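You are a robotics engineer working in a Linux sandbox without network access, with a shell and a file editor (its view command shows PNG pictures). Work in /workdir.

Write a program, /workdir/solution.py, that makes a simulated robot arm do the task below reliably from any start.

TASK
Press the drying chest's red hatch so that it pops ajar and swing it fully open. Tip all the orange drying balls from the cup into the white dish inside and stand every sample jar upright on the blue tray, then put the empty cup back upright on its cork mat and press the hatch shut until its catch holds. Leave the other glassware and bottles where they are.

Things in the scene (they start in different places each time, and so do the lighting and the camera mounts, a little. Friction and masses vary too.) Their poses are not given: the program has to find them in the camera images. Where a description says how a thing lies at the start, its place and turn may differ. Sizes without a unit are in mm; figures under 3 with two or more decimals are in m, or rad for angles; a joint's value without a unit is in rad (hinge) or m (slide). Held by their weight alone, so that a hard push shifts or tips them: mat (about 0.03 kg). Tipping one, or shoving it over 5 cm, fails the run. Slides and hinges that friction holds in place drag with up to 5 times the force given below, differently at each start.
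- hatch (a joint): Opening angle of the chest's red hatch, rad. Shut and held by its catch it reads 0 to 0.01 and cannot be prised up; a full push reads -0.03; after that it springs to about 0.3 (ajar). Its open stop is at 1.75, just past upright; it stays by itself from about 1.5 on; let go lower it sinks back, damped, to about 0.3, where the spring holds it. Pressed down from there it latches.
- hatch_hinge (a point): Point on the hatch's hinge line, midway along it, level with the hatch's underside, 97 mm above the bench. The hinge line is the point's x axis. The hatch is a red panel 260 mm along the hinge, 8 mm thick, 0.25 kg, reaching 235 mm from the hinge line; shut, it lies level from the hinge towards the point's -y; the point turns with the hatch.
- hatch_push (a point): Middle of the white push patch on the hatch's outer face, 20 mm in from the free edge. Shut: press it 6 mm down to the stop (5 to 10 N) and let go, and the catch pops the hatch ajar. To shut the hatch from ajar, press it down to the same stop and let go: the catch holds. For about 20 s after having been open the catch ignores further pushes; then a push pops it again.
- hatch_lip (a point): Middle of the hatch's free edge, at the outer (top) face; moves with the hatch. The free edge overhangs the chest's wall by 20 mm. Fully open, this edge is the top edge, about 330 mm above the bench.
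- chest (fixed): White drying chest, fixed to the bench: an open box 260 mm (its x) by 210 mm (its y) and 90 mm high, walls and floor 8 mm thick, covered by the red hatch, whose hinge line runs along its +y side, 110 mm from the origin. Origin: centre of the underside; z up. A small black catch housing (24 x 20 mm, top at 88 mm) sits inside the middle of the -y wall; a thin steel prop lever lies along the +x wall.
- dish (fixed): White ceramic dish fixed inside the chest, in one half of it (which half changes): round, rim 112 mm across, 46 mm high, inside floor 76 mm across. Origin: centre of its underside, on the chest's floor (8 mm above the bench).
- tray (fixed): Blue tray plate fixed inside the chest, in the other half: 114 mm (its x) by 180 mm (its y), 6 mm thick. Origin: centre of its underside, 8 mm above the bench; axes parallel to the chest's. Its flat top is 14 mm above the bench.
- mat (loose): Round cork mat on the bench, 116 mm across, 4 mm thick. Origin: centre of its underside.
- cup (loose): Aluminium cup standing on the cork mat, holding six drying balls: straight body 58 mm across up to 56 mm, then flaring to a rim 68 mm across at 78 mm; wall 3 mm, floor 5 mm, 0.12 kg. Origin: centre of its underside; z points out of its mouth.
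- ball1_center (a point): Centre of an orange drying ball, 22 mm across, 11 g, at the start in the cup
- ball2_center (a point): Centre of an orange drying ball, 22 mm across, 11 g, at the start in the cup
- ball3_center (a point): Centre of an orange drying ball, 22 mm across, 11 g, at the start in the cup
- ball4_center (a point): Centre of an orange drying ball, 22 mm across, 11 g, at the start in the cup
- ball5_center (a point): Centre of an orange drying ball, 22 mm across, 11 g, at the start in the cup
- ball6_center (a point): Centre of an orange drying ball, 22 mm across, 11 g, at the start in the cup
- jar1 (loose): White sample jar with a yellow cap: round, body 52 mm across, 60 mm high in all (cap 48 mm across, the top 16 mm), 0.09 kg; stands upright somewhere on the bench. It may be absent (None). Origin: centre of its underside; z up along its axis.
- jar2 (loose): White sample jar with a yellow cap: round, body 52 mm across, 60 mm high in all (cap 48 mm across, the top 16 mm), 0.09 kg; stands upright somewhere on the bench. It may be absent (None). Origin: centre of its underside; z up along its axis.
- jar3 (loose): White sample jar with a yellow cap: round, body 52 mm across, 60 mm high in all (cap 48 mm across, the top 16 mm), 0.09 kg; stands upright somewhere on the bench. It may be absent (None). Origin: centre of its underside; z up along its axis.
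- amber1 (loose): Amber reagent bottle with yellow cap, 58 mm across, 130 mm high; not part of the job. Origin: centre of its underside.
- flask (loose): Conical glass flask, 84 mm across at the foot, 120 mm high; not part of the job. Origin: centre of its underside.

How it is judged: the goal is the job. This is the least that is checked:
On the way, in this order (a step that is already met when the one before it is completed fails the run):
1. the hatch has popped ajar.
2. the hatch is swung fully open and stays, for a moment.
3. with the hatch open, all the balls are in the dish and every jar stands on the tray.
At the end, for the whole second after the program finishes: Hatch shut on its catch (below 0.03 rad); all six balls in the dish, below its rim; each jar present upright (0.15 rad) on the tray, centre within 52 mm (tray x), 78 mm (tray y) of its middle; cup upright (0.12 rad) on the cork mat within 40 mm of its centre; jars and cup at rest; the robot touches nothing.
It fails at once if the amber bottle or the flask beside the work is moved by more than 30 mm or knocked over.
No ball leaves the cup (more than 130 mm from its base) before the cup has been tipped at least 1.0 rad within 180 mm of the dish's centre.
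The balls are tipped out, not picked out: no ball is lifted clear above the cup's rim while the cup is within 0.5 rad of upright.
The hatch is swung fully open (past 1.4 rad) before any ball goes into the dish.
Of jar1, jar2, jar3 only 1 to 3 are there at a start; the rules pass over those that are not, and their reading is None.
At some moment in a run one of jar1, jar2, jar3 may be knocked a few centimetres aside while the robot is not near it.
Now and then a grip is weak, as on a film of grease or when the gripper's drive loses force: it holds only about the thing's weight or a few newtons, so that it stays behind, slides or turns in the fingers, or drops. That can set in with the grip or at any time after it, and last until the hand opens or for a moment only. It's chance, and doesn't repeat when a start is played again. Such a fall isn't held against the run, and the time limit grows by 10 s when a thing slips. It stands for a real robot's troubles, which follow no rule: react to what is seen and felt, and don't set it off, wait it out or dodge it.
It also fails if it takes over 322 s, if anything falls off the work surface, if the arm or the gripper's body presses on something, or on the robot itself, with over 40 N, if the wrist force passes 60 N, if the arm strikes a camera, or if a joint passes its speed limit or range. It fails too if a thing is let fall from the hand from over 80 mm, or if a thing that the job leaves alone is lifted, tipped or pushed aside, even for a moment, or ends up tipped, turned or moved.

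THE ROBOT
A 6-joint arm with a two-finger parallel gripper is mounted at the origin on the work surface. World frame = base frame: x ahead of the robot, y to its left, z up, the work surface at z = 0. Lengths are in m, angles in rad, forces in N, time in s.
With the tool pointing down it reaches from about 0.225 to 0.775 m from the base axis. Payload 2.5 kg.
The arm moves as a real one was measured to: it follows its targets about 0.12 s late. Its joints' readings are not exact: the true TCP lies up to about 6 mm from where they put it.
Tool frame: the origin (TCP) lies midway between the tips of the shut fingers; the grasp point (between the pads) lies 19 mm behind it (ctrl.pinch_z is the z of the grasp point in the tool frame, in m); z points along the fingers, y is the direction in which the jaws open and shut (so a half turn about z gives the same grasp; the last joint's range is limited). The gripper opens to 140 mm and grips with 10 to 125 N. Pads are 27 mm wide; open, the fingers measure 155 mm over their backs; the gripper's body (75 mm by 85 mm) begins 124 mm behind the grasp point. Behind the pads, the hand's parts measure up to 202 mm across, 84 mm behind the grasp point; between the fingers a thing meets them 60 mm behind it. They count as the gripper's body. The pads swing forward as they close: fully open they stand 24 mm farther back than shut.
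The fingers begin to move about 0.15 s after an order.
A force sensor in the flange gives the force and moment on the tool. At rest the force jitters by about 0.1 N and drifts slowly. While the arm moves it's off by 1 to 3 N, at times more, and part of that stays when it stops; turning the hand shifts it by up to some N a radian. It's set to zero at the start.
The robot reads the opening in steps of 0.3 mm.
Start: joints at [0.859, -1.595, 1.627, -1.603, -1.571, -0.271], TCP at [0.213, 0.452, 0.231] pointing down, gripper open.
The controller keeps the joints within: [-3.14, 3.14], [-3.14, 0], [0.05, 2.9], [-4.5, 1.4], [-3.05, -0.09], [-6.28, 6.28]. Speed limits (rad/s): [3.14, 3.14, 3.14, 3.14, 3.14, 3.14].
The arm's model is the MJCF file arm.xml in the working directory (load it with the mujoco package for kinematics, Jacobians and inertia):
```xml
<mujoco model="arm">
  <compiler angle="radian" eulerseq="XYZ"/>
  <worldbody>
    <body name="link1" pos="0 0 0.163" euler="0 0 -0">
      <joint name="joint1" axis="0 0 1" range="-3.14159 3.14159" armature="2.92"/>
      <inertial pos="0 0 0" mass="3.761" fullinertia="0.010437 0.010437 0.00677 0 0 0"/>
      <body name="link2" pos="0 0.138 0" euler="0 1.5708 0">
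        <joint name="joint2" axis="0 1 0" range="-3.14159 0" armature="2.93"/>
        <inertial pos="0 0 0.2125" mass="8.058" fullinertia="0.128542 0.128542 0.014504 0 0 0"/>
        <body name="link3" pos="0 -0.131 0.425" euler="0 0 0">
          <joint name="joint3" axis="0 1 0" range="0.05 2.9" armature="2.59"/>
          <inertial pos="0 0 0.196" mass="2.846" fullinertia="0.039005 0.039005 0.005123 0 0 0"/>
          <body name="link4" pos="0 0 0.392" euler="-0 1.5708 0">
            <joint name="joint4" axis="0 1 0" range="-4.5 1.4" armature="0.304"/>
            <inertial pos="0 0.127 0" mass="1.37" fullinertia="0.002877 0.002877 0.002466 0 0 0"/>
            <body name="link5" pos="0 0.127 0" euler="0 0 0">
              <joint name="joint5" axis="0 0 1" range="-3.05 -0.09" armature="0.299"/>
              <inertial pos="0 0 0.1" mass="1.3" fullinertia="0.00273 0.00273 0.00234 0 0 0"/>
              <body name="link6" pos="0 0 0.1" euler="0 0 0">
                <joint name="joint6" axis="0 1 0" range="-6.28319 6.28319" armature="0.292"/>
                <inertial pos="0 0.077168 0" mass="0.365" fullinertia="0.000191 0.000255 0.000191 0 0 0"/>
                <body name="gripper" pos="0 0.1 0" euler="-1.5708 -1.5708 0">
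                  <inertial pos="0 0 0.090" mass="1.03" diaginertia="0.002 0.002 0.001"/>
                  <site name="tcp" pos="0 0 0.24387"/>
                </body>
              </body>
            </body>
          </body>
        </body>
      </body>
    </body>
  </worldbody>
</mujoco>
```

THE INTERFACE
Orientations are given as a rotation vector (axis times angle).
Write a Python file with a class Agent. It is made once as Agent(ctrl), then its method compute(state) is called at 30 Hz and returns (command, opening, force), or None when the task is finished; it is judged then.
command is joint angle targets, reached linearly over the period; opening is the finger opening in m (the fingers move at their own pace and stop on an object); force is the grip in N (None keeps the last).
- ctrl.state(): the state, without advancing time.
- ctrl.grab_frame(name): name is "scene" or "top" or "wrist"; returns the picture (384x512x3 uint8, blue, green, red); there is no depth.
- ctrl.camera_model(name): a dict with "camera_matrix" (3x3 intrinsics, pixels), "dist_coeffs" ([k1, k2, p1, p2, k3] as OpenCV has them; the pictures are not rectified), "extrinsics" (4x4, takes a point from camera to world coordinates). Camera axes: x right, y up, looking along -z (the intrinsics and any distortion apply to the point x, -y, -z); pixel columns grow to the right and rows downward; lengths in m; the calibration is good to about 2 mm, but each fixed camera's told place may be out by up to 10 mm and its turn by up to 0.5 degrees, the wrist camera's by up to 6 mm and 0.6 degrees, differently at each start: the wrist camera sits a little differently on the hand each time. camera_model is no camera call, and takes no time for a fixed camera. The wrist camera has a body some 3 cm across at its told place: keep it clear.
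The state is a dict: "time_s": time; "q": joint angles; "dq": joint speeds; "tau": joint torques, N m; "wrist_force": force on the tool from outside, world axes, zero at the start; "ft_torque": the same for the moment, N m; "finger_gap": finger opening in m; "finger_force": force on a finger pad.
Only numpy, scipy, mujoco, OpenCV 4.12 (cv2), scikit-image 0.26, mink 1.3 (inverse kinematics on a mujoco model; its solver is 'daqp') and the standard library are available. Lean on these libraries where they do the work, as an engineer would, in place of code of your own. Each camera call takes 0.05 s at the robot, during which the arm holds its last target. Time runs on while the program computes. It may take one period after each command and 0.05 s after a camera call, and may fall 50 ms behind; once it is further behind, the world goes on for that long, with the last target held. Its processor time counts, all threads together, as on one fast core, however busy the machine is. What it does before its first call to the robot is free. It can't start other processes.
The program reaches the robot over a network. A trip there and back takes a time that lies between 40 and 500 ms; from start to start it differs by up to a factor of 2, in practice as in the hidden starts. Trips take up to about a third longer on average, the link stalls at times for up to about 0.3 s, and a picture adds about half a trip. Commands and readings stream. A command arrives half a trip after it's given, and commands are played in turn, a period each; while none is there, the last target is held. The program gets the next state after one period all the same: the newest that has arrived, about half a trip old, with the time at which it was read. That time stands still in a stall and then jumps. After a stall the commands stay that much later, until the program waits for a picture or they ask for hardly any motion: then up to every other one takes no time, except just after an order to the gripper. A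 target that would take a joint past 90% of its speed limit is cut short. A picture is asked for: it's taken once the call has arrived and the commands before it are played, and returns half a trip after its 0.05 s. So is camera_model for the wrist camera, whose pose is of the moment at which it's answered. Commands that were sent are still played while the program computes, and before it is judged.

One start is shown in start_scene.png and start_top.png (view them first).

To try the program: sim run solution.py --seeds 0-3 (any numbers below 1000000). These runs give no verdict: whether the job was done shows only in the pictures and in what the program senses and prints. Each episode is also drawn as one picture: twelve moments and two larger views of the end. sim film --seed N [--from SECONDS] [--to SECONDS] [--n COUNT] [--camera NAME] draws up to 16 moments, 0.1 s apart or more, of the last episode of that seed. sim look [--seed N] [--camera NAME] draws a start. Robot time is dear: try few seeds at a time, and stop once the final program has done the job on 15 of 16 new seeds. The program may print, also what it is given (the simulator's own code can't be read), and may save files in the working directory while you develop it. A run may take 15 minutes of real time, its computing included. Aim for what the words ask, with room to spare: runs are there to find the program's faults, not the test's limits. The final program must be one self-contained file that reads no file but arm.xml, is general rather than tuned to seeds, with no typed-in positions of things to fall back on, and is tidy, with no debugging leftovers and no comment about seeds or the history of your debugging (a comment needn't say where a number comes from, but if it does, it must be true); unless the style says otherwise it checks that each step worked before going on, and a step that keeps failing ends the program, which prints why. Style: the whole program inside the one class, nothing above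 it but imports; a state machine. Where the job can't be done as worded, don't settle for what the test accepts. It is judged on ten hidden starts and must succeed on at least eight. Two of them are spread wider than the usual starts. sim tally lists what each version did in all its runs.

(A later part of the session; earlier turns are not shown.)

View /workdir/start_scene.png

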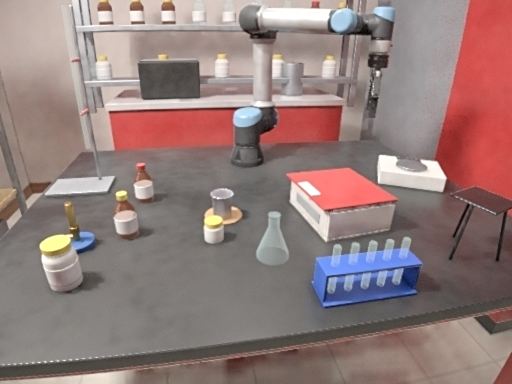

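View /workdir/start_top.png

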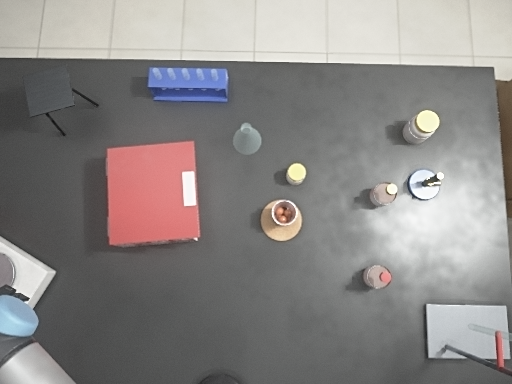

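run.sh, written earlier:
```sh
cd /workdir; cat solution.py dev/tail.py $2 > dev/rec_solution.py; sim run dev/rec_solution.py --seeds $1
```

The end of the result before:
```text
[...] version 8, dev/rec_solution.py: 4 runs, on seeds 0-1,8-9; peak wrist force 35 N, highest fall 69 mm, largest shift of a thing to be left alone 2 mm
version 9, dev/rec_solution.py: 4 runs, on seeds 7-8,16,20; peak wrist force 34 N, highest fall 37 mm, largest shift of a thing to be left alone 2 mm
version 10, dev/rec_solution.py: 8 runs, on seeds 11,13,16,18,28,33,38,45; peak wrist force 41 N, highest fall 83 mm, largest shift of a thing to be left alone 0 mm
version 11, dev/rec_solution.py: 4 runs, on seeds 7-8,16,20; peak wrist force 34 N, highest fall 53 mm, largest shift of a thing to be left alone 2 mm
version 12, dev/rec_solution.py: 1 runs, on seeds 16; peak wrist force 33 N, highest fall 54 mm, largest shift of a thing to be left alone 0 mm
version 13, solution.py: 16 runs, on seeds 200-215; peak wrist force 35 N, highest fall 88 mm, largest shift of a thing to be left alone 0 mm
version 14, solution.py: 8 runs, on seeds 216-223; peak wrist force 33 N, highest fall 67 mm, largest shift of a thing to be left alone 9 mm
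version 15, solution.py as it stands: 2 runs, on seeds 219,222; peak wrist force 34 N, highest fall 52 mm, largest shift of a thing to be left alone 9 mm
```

```bash
cd /workdir && sim run solution.py --seeds 500-507 > dev/val3.txt 2>&1; grep "^seed.*ran\|stopped\|peaks\|retry\|giving\|done\|fail" dev/val3.txt | cut -c1-170; sim tally | tail -1
```

```text
seed 500: ran (108.29 s, 1.27 s of it while the program computed)
  peaks (forces smoothed over 0.04 s; joint_speed as a share of its limit): {'wrist_N': 33.04, 'joint_speed': 0.53}
     106.5 s  retrying: the cup slid in the fingers
     106.8 s  giving up: there is no room for the hand
seed 501: ran (167.47 s, 1.37 s of it while the program computed)
  peaks (forces smoothed over 0.04 s; joint_speed as a share of its limit): {'wrist_N': 32.86, 'joint_speed': 0.54}
      46.8 s  retrying: no firm grip on the jar
     166.0 s  done
seed 502: ran (121.67 s, 1.34 s of it while the program computed)
  peaks (forces smoothed over 0.04 s; joint_speed as a share of its limit): {'wrist_N': 34.03, 'joint_speed': 0.54}
     120.3 s  done
seed 503: ran (120.75 s, 1.24 s of it while the program computed)
  peaks (forces smoothed over 0.04 s; joint_speed as a share of its limit): {'wrist_N': 33.55, 'joint_speed': 0.54}
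     119.3 s  done
seed 504: ran (118.77 s, 1.52 s of it while the program computed)
  peaks (forces smoothed over 0.04 s; joint_speed as a share of its limit): {'wrist_N': 33.62, 'joint_speed': 0.54}
     117.4 s  done
seed 505: ran (147.27 s, 1.59 s of it while the program computed)
  peaks (forces smoothed over 0.04 s; joint_speed as a share of its limit): {'wrist_N': 32.98, 'joint_speed': 0.53}
     145.8 s  done
seed 506: ran (165.02 s, 1.68 s of it while the program computed)
  peaks (forces smoothed over 0.04 s; joint_speed as a share of its limit): {'wrist_N': 33.66, 'joint_speed': 0.54}
      42.7 s  retrying: the jar slipped out of the fingers
     163.6 s  done
seed 507: ran (158.17 s, 1.41 s of it while the program computed)
  peaks (forces smoothed over 0.04 s; joint_speed as a share of its limit): {'wrist_N': 34.47, 'joint_speed': 0.53}
     156.7 s  done
version 15, solution.py as it stands: 10 runs, on seeds 219,222,500-507; peak wrist force 34 N, highest fall 60 mm, largest shift of a thing to be left alone 9 mm
```

```bash
cd /workdir && sed -n 1,32p dev/val3.txt; sim film --seed 500 --from 93 --to 108 --n 16 --camera scene; sim film --seed 500 --from 93 --to 108 --n 16 --camera wrist; ls -t pics | head -12
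```

```bash
cd /workdir && sed -n '840,1022p' solution.py
```

```text
seed 500: ran (108.29 s, 1.27 s of it while the program computed)
  peaks (forces smoothed over 0.04 s; joint_speed as a share of its limit): {'wrist_N': 33.04, 'joint_speed': 0.53}
  printed:
       7.8 s  survey_bench
      14.2 s  pop_hatch
      25.3 s  swing_hatch
      34.2 s  survey_chest
      35.7 s  check_tray
      36.0 s  find_jar
      38.2 s  pick_jar
      43.2 s  place_jar
      53.4 s  check_tray
      55.0 s  find_jar
      57.6 s  pick_jar
      62.7 s  place_jar
      73.9 s  check_tray
      75.7 s  find_jar
      78.8 s  pick_jar
      83.7 s  place_jar
      94.8 s  check_tray
      96.5 s  check_cup
      98.8 s  pick_cup
     104.2 s  pour
     106.5 s  retrying: the cup slid in the fingers
     106.5 s  return_cup
     106.8 s  giving up: there is no room for the hand
seed 501: ran (167.47 s, 1.37 s of it while the program computed)
  peaks (forces smoothed over 0.04 s; joint_speed as a share of its limit): {'wrist_N': 32.86, 'joint_speed': 0.54}
  printed:
       8.0 s  survey_bench
      14.7 s  pop_hatch
      26.3 s  swing_hatch
picture: /workdir/pics/part_112_500.png
picture: /workdir/pics/part_113_500.png
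part_113_500.png
part_112_500.png
film_67_507.png
film_67_506.png
film_67_505.png
film_67_504.png
film_67_503.png
film_67_502.png
film_67_501.png
film_67_500.png
part_111_222.png
film_59_222.png
```

```text
        grid = grid[(np.abs(np.linalg.norm(grid, axis=1) - 0.53) < 0.12) & ~self.over_chest(grid, 0.09)]
        taken = np.array([place[:2] for place in self.obstacles + self.jars + [self.mat, self.cup]])
        room = np.linalg.norm(grid[:, None] - taken, axis=2).min(1)
        return grid[np.argsort(-room)[:8:3]]

    # ------------------------------------------------------------------ collision model

    def world(self, gap, with_cup=True):
        """MuJoCo model of the arm, its hand opened to gap, and all that is known around it."""
        spec = mujoco.MjSpec.from_file("arm.xml")
        kind = mujoco.mjtGeom
        around, hand, arm = (0, 1), (3, 0), (1, 2)      # (contype, conaffinity)

        def add(body, shape, size, group, **place):
            body.add_geom(type=shape, size=np.resize(size, 3), contype=group[0],
                          conaffinity=group[1], margin=0.013, **place)

        for name, radius, ends, group in (
                ("link2", 0.06, (0, 0, 0, 0, 0, 0.425), arm),
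                ("link3", 0.045, (0, 0, 0, 0, 0, 0.392), arm),
                ("link4", 0.045, (0, 0, 0, 0, 0.127, 0), (1, 0)),
                ("link5", 0.045, (0, 0, -0.02, 0, 0, 0.1), (1, 0)),
                ("link6", 0.045, (0, -0.02, 0, 0, 0.08, 0), (1, 0))):
            add(spec.body(name), kind.mjGEOM_CAPSULE, radius, group, fromto=ends)
        gripper = spec.body("gripper")
        tip = self.arm.site("tcp").pos[2]
        recede = 0.1 - np.sqrt(0.01 - (gap / 2) ** 2)
        boxes = [((0.038, 0.043, 0.05), (0, 0, 0.05))]
        for behind, length, least in ((0.0875, 0.025, 0), (0.1175, 0.035, 0.06), (0.155, 0.04, 0.068)):
            boxes.append(((0.019, max(gap / 2 + 0.034, least), length / 2), (0, 0, tip - recede - behind)))
        for side in (-1, 1):
            boxes += [((0.0135, 0.004, 0.033), (0, side * (gap / 2 + 0.004), tip - recede - 0.033)),
                      ((0.0135, 0.011, 0.012), (0, side * (gap / 2 + 0.011), tip - recede - 0.066))]
        for size, pos in boxes:
            add(gripper, kind.mjGEOM_BOX, size, hand, pos=pos)
        add(gripper, kind.mjGEOM_SPHERE, 0.025, hand, pos=self.mount[:3, 3] + (0, 0, tip))

        posts = self.obstacles + [(*xy, self.JAR_R, self.JAR_H) for xy in self.jars]
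        posts += [(*xy, self.JAR_R, self.TRAY_Z + self.JAR_H) for xy in self.seated]
        posts += [(*self.cup, self.RIM_R, self.MAT_Z + self.CUP_H)] * with_cup
        for x, y, radius, height in posts:
            add(spec.worldbody, kind.mjGEOM_CYLINDER, (radius, height / 2), around,
                pos=(x, y, height / 2 + self.z_error))
        panels = [((0.004, 0.105, 0.045), (s * 0.126, 0, 0.045), 0) for s in (-1, 1)]
        panels += [((0.13, 0.004, 0.045), (0, s * 0.101, 0.045), 0) for s in (-1, 1)]
        panels += [((0.012, 0.01, 0.044), (0, -0.087, 0.044), 0),
                   ((0.004, 0.05, 0.015), (0.136, 0.06, 0.1), 0),
                   ((0.13, 0.1175, 0.008), (0, *self.on_hatch(1.72, 0.1175, 0.002)), -1.72)]
        for angle in np.linspace(0, 2 * np.pi, 20, endpoint=False):
            wall = self.dish + (self.DISH_R - 0.006) * np.array([np.cos(angle), np.sin(angle)])
            add(spec.worldbody, kind.mjGEOM_CYLINDER, (0.007, self.DISH_Z / 2), around,
                pos=(*wall, self.DISH_Z / 2 + self.z_error))
        for size, pos, pitch in panels:
            quat = Rotation.from_euler("ZYX", (self.chest[2], 0, pitch))
            add(spec.worldbody, kind.mjGEOM_BOX, size, around, quat=quat.as_quat(scalar_first=True),
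                pos=self.in_chest(*pos) + (0, 0, self.z_error))
        model = spec.compile()
        return model, mujoco.MjData(model)

    @staticmethod
    def clearance(world, path):
        model, data = world
        least = 0.025
        for data.qpos[:] in path:
            mujoco.mj_kinematics(model, data)
            mujoco.mj_collision(model, data)
            least = min(least, data.contact.dist.min(initial=1))
        return least

    # ------------------------------------------------------------------ pictures

    def look(self, name):
        """A picture with its camera's calibration, taken with the arm at rest."""
        yield from self.settle()
        image = self.ctrl.grab_frame(name)
        if name == "wrist":
            model, pose = self.wrist_model, self.tool_frame(self.q) @ self.mount
        else:
            model = self.ctrl.camera_model(name)
            pose = self.top_fix @ model["extrinsics"]
        yield
        return self.make_view(name, image, model, pose)

    def make_view(self, name, image, model, pose):
        smooth = cv2.GaussianBlur(image, (0, 0), 0.7)
        _, saturation, value = cv2.split(cv2.cvtColor(smooth, cv2.COLOR_BGR2HSV))
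        grey = np.array(cv2.mean(smooth, np.uint8((saturation < 60) & (value > 40) & (value < 230)))[:3]) + 1
        smooth = cv2.transform(smooth, np.diag(grey.mean() / grey))
        usable = np.zeros(image.shape[:2], np.uint8)
        usable[2:-2, 2:-2] = 1
        if name == "wrist":
            usable[self.FINGER_ROW:] = 0
            middle = image.shape[1] // 2
            between = [(middle - 90, 200), (middle + 90, 200), (middle + 60, 335), (middle - 60, 335)]
            cv2.fillConvexPoly(usable, np.array(between), 1)
        blue, green, red = cv2.split(smooth.astype(np.float32))
        return dict(name=name, image=smooth, hsv=cv2.cvtColor(smooth, cv2.COLOR_BGR2HSV),
                    redness=red - green, shade=np.log((blue + green + red) / 3 + 10),
                    usable=usable, pose=pose,
                    matrix=np.array(model["camera_matrix"]), distortion=np.array(model["dist_coeffs"]))

    @staticmethod
    def whole(view):
        """The view with nothing masked, for things between the fingers or cut by the border."""
        return dict(view, usable=np.ones_like(view["usable"]))

    @staticmethod
    def project(view, points):
        local = (points - view["pose"][:3, 3]) @ view["pose"][:3, :3] * (1, -1, -1)
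        flat = np.clip(local[..., :2] / local[..., 2:], -1.3, 1.3)
        square = (flat ** 2).sum(-1, keepdims=True)
        k1, k2, _, _, k3 = view["distortion"]
        flat = flat * (1 + square * (k1 + square * (k2 + square * k3)))
        return flat * view["matrix"].diagonal()[:2] + view["matrix"][:2, 2]

    def sample(self, view, channel, points):
        """Values of a picture channel at a two-dimensional array of world points."""
        pixels = self.project(view, points).astype(np.float32)
        return cv2.remap(channel, pixels, None, cv2.INTER_LINEAR)

    @staticmethod
    def unproject(view, pixels, z, pose=None):
        """World (x, y) of pixels that show things at the height z."""
        pose = view["pose"] if pose is None else pose
        flat = cv2.undistortPoints(np.reshape(pixels, (-1, 1, 2)).astype(float),
                                   view["matrix"], view["distortion"])[:, 0]
        rays = np.c_[flat[:, 0], -flat[:, 1], -np.ones(len(flat))] @ pose[:3, :3].T
        return pose[:2, 3] + rays[:, :2] * (z - pose[2, 3]) / rays[:, 2:]

    @staticmethod
    def colour(view, hue, saturation, value):
        """Mask of the hue range (which may wrap below 0) above a saturation and a value."""
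        h, s, v = cv2.split(view["hsv"].astype(int))
        return ((h - hue[0]) % 180 <= hue[1] - hue[0]) & (s > saturation) & (v > value)

    def blobs(self, view, mask, z):
        """The mask's patches that are wholly in view, measured as if at the height z."""
        mask = cv2.morphologyEx(mask.astype(np.uint8), cv2.MORPH_OPEN, np.ones((3, 3)))
        pixel = (view["pose"][2, 3] - z) / view["matrix"][0, 0]
        found = []
        for contour in cv2.findContours(mask, cv2.RETR_EXTERNAL, cv2.CHAIN_APPROX_NONE)[0]:
            if len(contour) < 12 or not view["usable"][contour[:, 0, 1], contour[:, 0, 0]].all():
                continue
            outline = cv2.convexHull((self.unproject(view, contour, z) * 1000).astype(np.float32))
            moments = cv2.moments(outline)
            middle, sides, angle = cv2.minAreaRect(outline)
            found.append(dict(centre=np.array([moments["m10"], moments["m01"]]) / moments["m00"] / 1000,
                              outline=outline[:, 0] / 1000, middle=np.array(middle) / 1000, pixel=contour[:, 0].mean(0),
                              width=min(sides) / 1000 + pixel, length=max(sides) / 1000 + pixel,
                              angle=np.radians(angle + 90 * (sides[0] < sides[1]))))
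        return found

    @staticmethod
    def nearest(blobs, xy, within):
        near = [b for b in blobs if np.linalg.norm(b["centre"] - xy) < within]
        return min(near, key=lambda b: np.linalg.norm(b["centre"] - xy), default=None)

    @staticmethod
    def edginess(across, along):
        """From 0 to 1: how clearly the shade rises across an outline rather than along it."""
        return np.maximum(across - 2 * np.abs(along), 0) / (np.hypot(across, along) + 0.03)

    def ring_scores(self, view, centre, half, z, radii, step, signed):
        """For a grid of centres, how much of the circles shows as an edge (0 to 1)."""
        count, pad = round(half / step), round(max(radii) / step) + 1
        ticks = np.arange(-count - pad, count + pad + 1) * step
        grid = np.stack(np.broadcast_arrays(centre[0] + ticks, centre[1] + ticks[:, None], z), -1)
        plan = self.sample(view, view["shade"], grid)
        usable = cv2.erode(self.sample(view, view["usable"], grid), np.ones((5, 5)))
        slope_y, slope_x = np.array(np.gradient(plan)) * usable
        score, size = 0, 2 * count + 1
        for radius, angle in product(radii, np.linspace(0, 2 * np.pi, 48, endpoint=False)):
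            column, row = (pad + round(radius / step * f(angle)) for f in (np.cos, np.sin))
            window = np.s_[row:row + size, column:column + size]
            inward = -slope_x[window] * np.cos(angle) - slope_y[window] * np.sin(angle)
            along = slope_x[window] * np.sin(angle) - slope_y[window] * np.cos(angle)
            score = score + self.edginess(inward if signed else np.abs(inward), along)
        return grid[pad:-pad, pad:-pad, :2], score / (48 * len(radii))

    def find_ring(self, views, centre, half, z, radii, step=0.001, signed=False, allowed=None):
        """Centre and score of the best level circle at the height z near centre."""
        maps = [self.ring_scores(view, centre, half, z, radii, step, signed) for view in views]
        grid = maps[0][0]
```

View /workdir/pics/part_112_500.png

View /workdir/pics/part_113_500.png

```bash
cd /workdir && cat dev/run.sh; ls dev dev/* | head -120; cat dev/load.py; cat dev/rec*.py | tail -80
```

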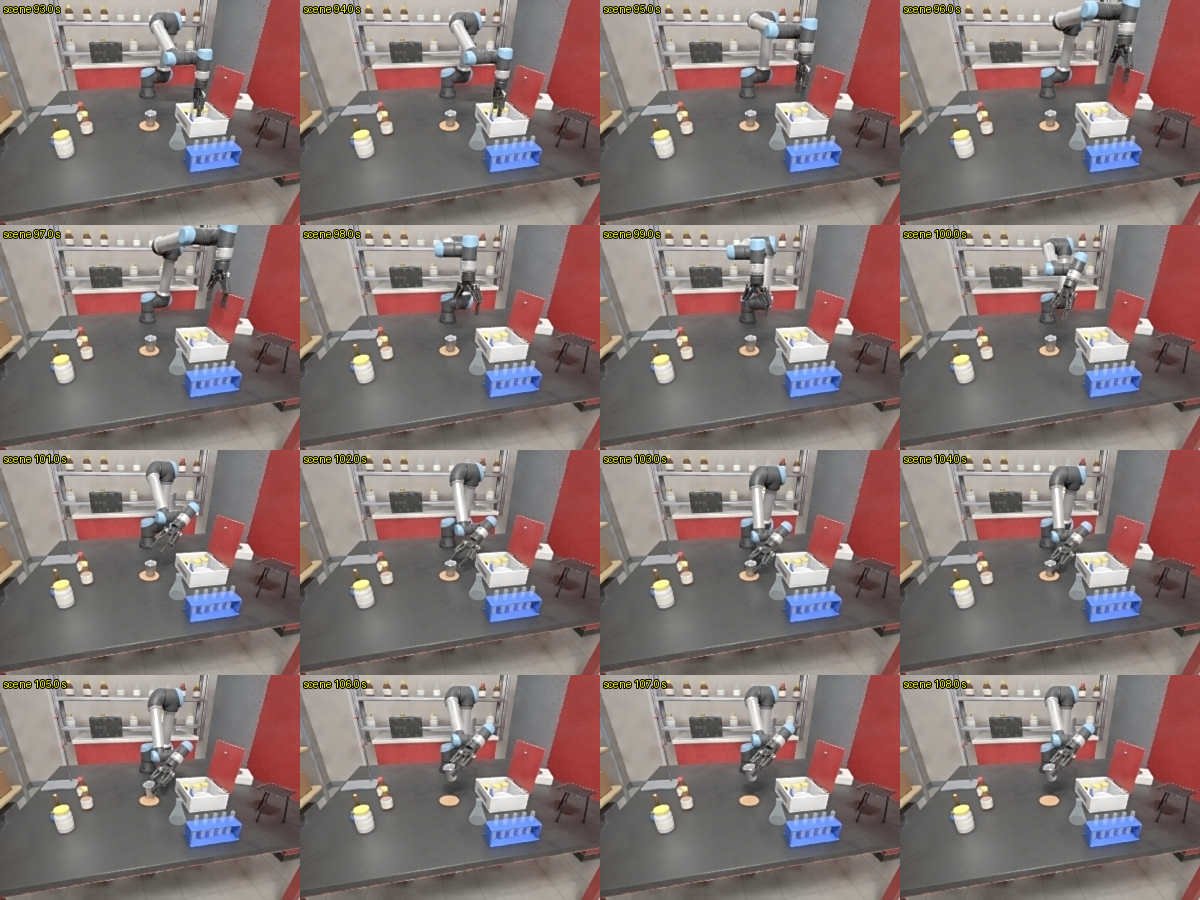

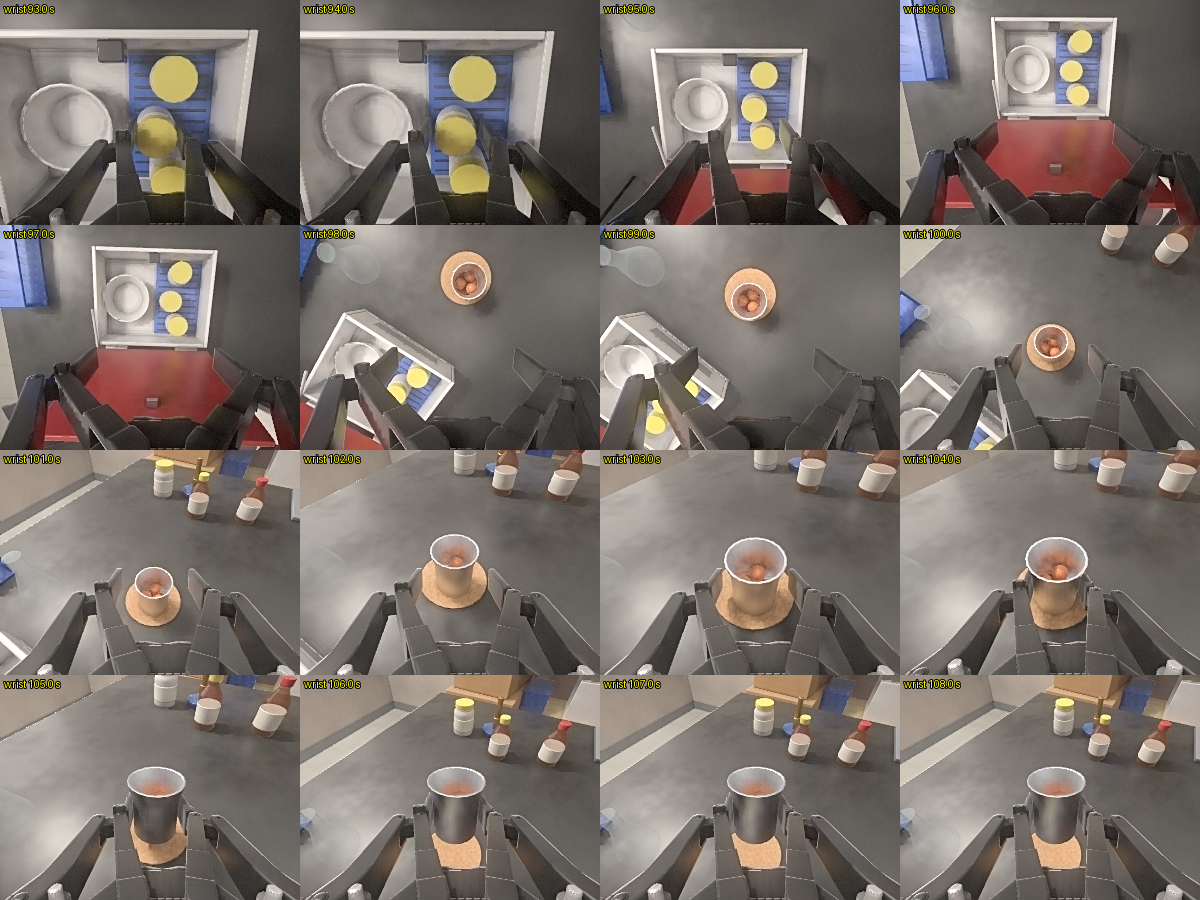

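```text
cd /workdir; cat solution.py dev/tail.py $2 > dev/rec_solution.py; sim run dev/rec_solution.py --seeds $1
dev/a.py
dev/audit.py
dev/b.py
dev/c.py
dev/d.py
dev/e.py
dev/e2.py
dev/forces.py
dev/load.py
dev/m_scene.png
dev/m_top.png
dev/p0_0.pkl
dev/p1_0.pkl
dev/poursim.py
dev/poursim2.py
dev/probe0.py
dev/probe1.py
dev/rd.py
dev/reach.py
dev/rec_solution.py
dev/run.sh
dev/scene_0.png
dev/scene_1.png
dev/scene_10.png
dev/scene_11.png
dev/scene_12.png
dev/scene_13.png
dev/scene_14.png
dev/scene_15.png
dev/scene_2.png
dev/scene_3.png
dev/scene_4.png
dev/scene_5.png
dev/scene_6.png
dev/scene_7.png
dev/scene_8.png
dev/scene_9.png
dev/sheet.py
dev/strip.py
dev/strip2.py
dev/t_top.py
dev/tail.py
dev/top_0.png
dev/top_1.png
dev/top_10.png
dev/top_100.png
dev/top_101.png
dev/top_102.png
dev/top_103.png
dev/top_104.png
dev/top_105.png
dev/top_106.png
dev/top_107.png
dev/top_108.png
dev/top_109.png
dev/top_11.png
dev/top_110.png
dev/top_111.png
dev/top_112.png
dev/top_113.png
dev/top_114.png
dev/top_115.png
dev/top_116.png
dev/top_117.png
dev/top_118.png
dev/top_119.png
dev/top_12.png
dev/top_120.png
dev/top_121.png
dev/top_122.png
dev/top_123.png
dev/top_124.png
dev/top_125.png
dev/top_126.png
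dev/top_127.png
dev/top_128.png
dev/top_129.png
dev/top_13.png
dev/top_130.png
dev/top_131.png
dev/top_132.png
dev/top_133.png
dev/top_134.png
dev/top_135.png
dev/top_136.png
dev/top_137.png
dev/top_138.png
dev/top_139.png
dev/top_14.png
dev/top_140.png
dev/top_141.png
dev/top_142.png
dev/top_143.png
dev/top_144.png
dev/top_145.png
dev/top_146.png
dev/top_147.png
dev/top_148.png
dev/top_149.png
dev/top_15.png
dev/top_150.png
dev/top_151.png
dev/top_152.png
dev/top_153.png
dev/top_154.png
dev/top_155.png
dev/top_156.png
dev/top_157.png
dev/top_158.png
dev/top_159.png
dev/top_16.png
dev/top_160.png
dev/top_161.png
dev/top_162.png
dev/top_163.png
dev/top_164.png
dev/top_165.png
dev/top_166.png
dev/top_167.png
dev/top_168.png
from rd import rd
import sys,pickle,glob,numpy as np,cv2,time,types
sys.path.insert(0,'.')
from solution import Agent
np.set_printoptions(precision=3,suppress=True,linewidth=170)
def load(f):
    sh,log,keep=rd(f)
    a=Agent(types.SimpleNamespace(pinch_z=-.0188));a.state=log[-1][1]
    for k,v in keep.items(): k=='bench_middle' or setattr(a,k,v)
    a.q=sh[-1]['q'];a.pose=sh[-1]['hand']
    V=[a.make_view(s['name'],s['image'],s['model'],s['pose']) for s in sh]
    return a,sh,V,log
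                              [self.DISH_R, self.DISH_R - 0.003])[0]

np.set_printoptions(suppress=True)
import pickle,os,time
_Base=Agent
class Agent(_Base):
    def __init__(s,ctrl):
        super().__init__(ctrl); s.shots=[]; s.log=[]; s.name='start'; s.said=[]
    def say(s,t):
        (0 if t in ('check_tray','find_jar','pick_jar','place_jar','survey_bench','survey_chest','pop_hatch','swing_hatch','latch_hatch','pick_cup','check_cup') else super().say(t)); s.said.append((s.state['time_s'],t))
    def make_view(s,name,image,model,pose):
        s.shots.append(dict(t=s.state['time_s'],name=name,image=image,model=model,pose=pose,q=s.q.copy(),hand=s.pose.copy(),phase=s.running.__name__,gap=s.state['finger_gap']))
        s.flush()
        return super().make_view(name,image,model,pose)
    def fit_hatch(s,v,free_mount):
        r=super().fit_hatch(v,free_mount); free_mount and print('   fit',r[0].round(4),(r[1][:3,3]*1000).round(1),np.degrees(Rotation.from_matrix(r[1][:3,:3]).as_rotvec()).round(2),round(r[2],2)); return r
    def hatch_angle(s,v):
        r=super().hatch_angle(v); print('   angle',round(r,2),'z_err',round(s.z_error,4)); return r
    def best_pose(s,o,with_cup=True,check=None):
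        p,g=super().best_pose(o,with_cup,check); b,a=s.way_out(p); q=s.route(s.pose,s.q,[a,b,p])
        print('   pose',p.round(3),g,'room',round(s.clearance(s.world(g,with_cup),q[1:]),3)); return p,g
    def measure_hold(s,v):
        r=super().measure_hold(v); d=0
        if s.hold_as_seen is not None:
            a,b=s.rim_pixels(v,np.array([s.hold_as_seen,r]),.034); d=np.linalg.norm(a-b,axis=1).mean()
        print('   hold',(r-s.hold).round(3),round(float(d),1),'px'); return r
    def release(s,gap):
        if s.running.__name__ in('pick_jar','pick_cup'): print('   bad grip',s.state['finger_gap'],s.state['finger_force'])
        yield from super().release(gap)
    def jar_slide(s,v,z):
        r=super().jar_slide(v,z)
        if r: print('   slide',round(r,4))
        return r
    def find_balls(s,*a):
        r=super().find_balls(*a); print('   balls',len(r)); return r
    def find_rim(s,*a):
        r=super().find_rim(*a); print('   rim',(r[0]-s.mat).round(3),round(r[1],2)); return r
    def check_tray(s):
        r=yield from super().check_tray(); print('   seated',[(s.to_chest(x)*1e3).round().tolist() for x in s.seated],'todo',len(s.jars),r.__name__); return r
    def compute(s,st):
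        try: r=super().compute(st)
        except Exception:
            import traceback; print(traceback.format_exc()); r=None
        if s.held_gap is None: s.ref=None
        else:
            now=(st['finger_gap'],st['finger_force'])
            if s.ref is None: s.ref=now
            if abs(now[0]-s.ref[0])>.001 or abs(now[1]-s.ref[1])>.3*max(s.ref[1],5):
                print(f"   grip {st['time_s']:.1f} gap {now[0]:.4f} F {now[1]:.1f}"); s.ref=now
        s.log.append((s.running.__name__,st,s.q.copy(),s.opening))
        if r is None or len(s.log)>15: s.flush()
        return r
    def flush(s):
        if not hasattr(s,'f'): s.f=open(f'/workdir/dev/rec/{time.time():.0f}_r{os.urandom(3).hex()[:5]}.pkl','wb'); print('   rec',s.f.name[-10:-4])
        keep={k:v for k,v in vars(s).items() if k in 'chest tray dish mat cup obstacles jars seated hold bench_middle mount top_fix z_error grip jar_count target'.split()}
        pickle.dump((s.shots,s.log,keep),s.f); s.f.flush(); s.shots=[]; s.log=[]
_B2=Agent
class Agent(_B2):
    """test only: skips the jars and injects a fault into the first pour"""
    mode=None;t0=None
    def check_tray(s):
        s.jar_count=0; s.mode={0.5617:'weak',0.5467:'loose',0.5586:'spill'}.get(round(s.chest[0],4),'loose2'); s.say(s.mode)
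        return s.check_cup
        yield
    def pour_poses(s,grip,hold):
        P=super().pour_poses(grip,hold)
        if s.mode=='spill':
            for p in P[2:]: p[:3]+=s.chest_frame()[:3,:3]@(.045*(1 if s.to_chest(s.tray)[0]>0 else -1),0,.012)
        return P
    def lower_hatch(s):
        return None
        yield
    def compute(s,st):
        on=s.running.__name__ in('pour','return_cup','recover') and s.cup_lifts==1 and s.held_gap
        tip=s.pose[4]-s.grip[4] if on else 0
        if s.mode=='weak' and on and (tip>1.15 or s.t0): s.t0=1; st=dict(st,finger_force=2.)
        r=super().compute(st)
        if r and on and s.mode=='loose' and (tip>.1 or s.t0): s.t0=1; r=(r[0],.059,r[2])
        if r and on and s.mode=='loose2' and tip>.1 and tip<.5 and s.running.__name__=='pour': r=(r[0],.059,r[2])
        return r
```

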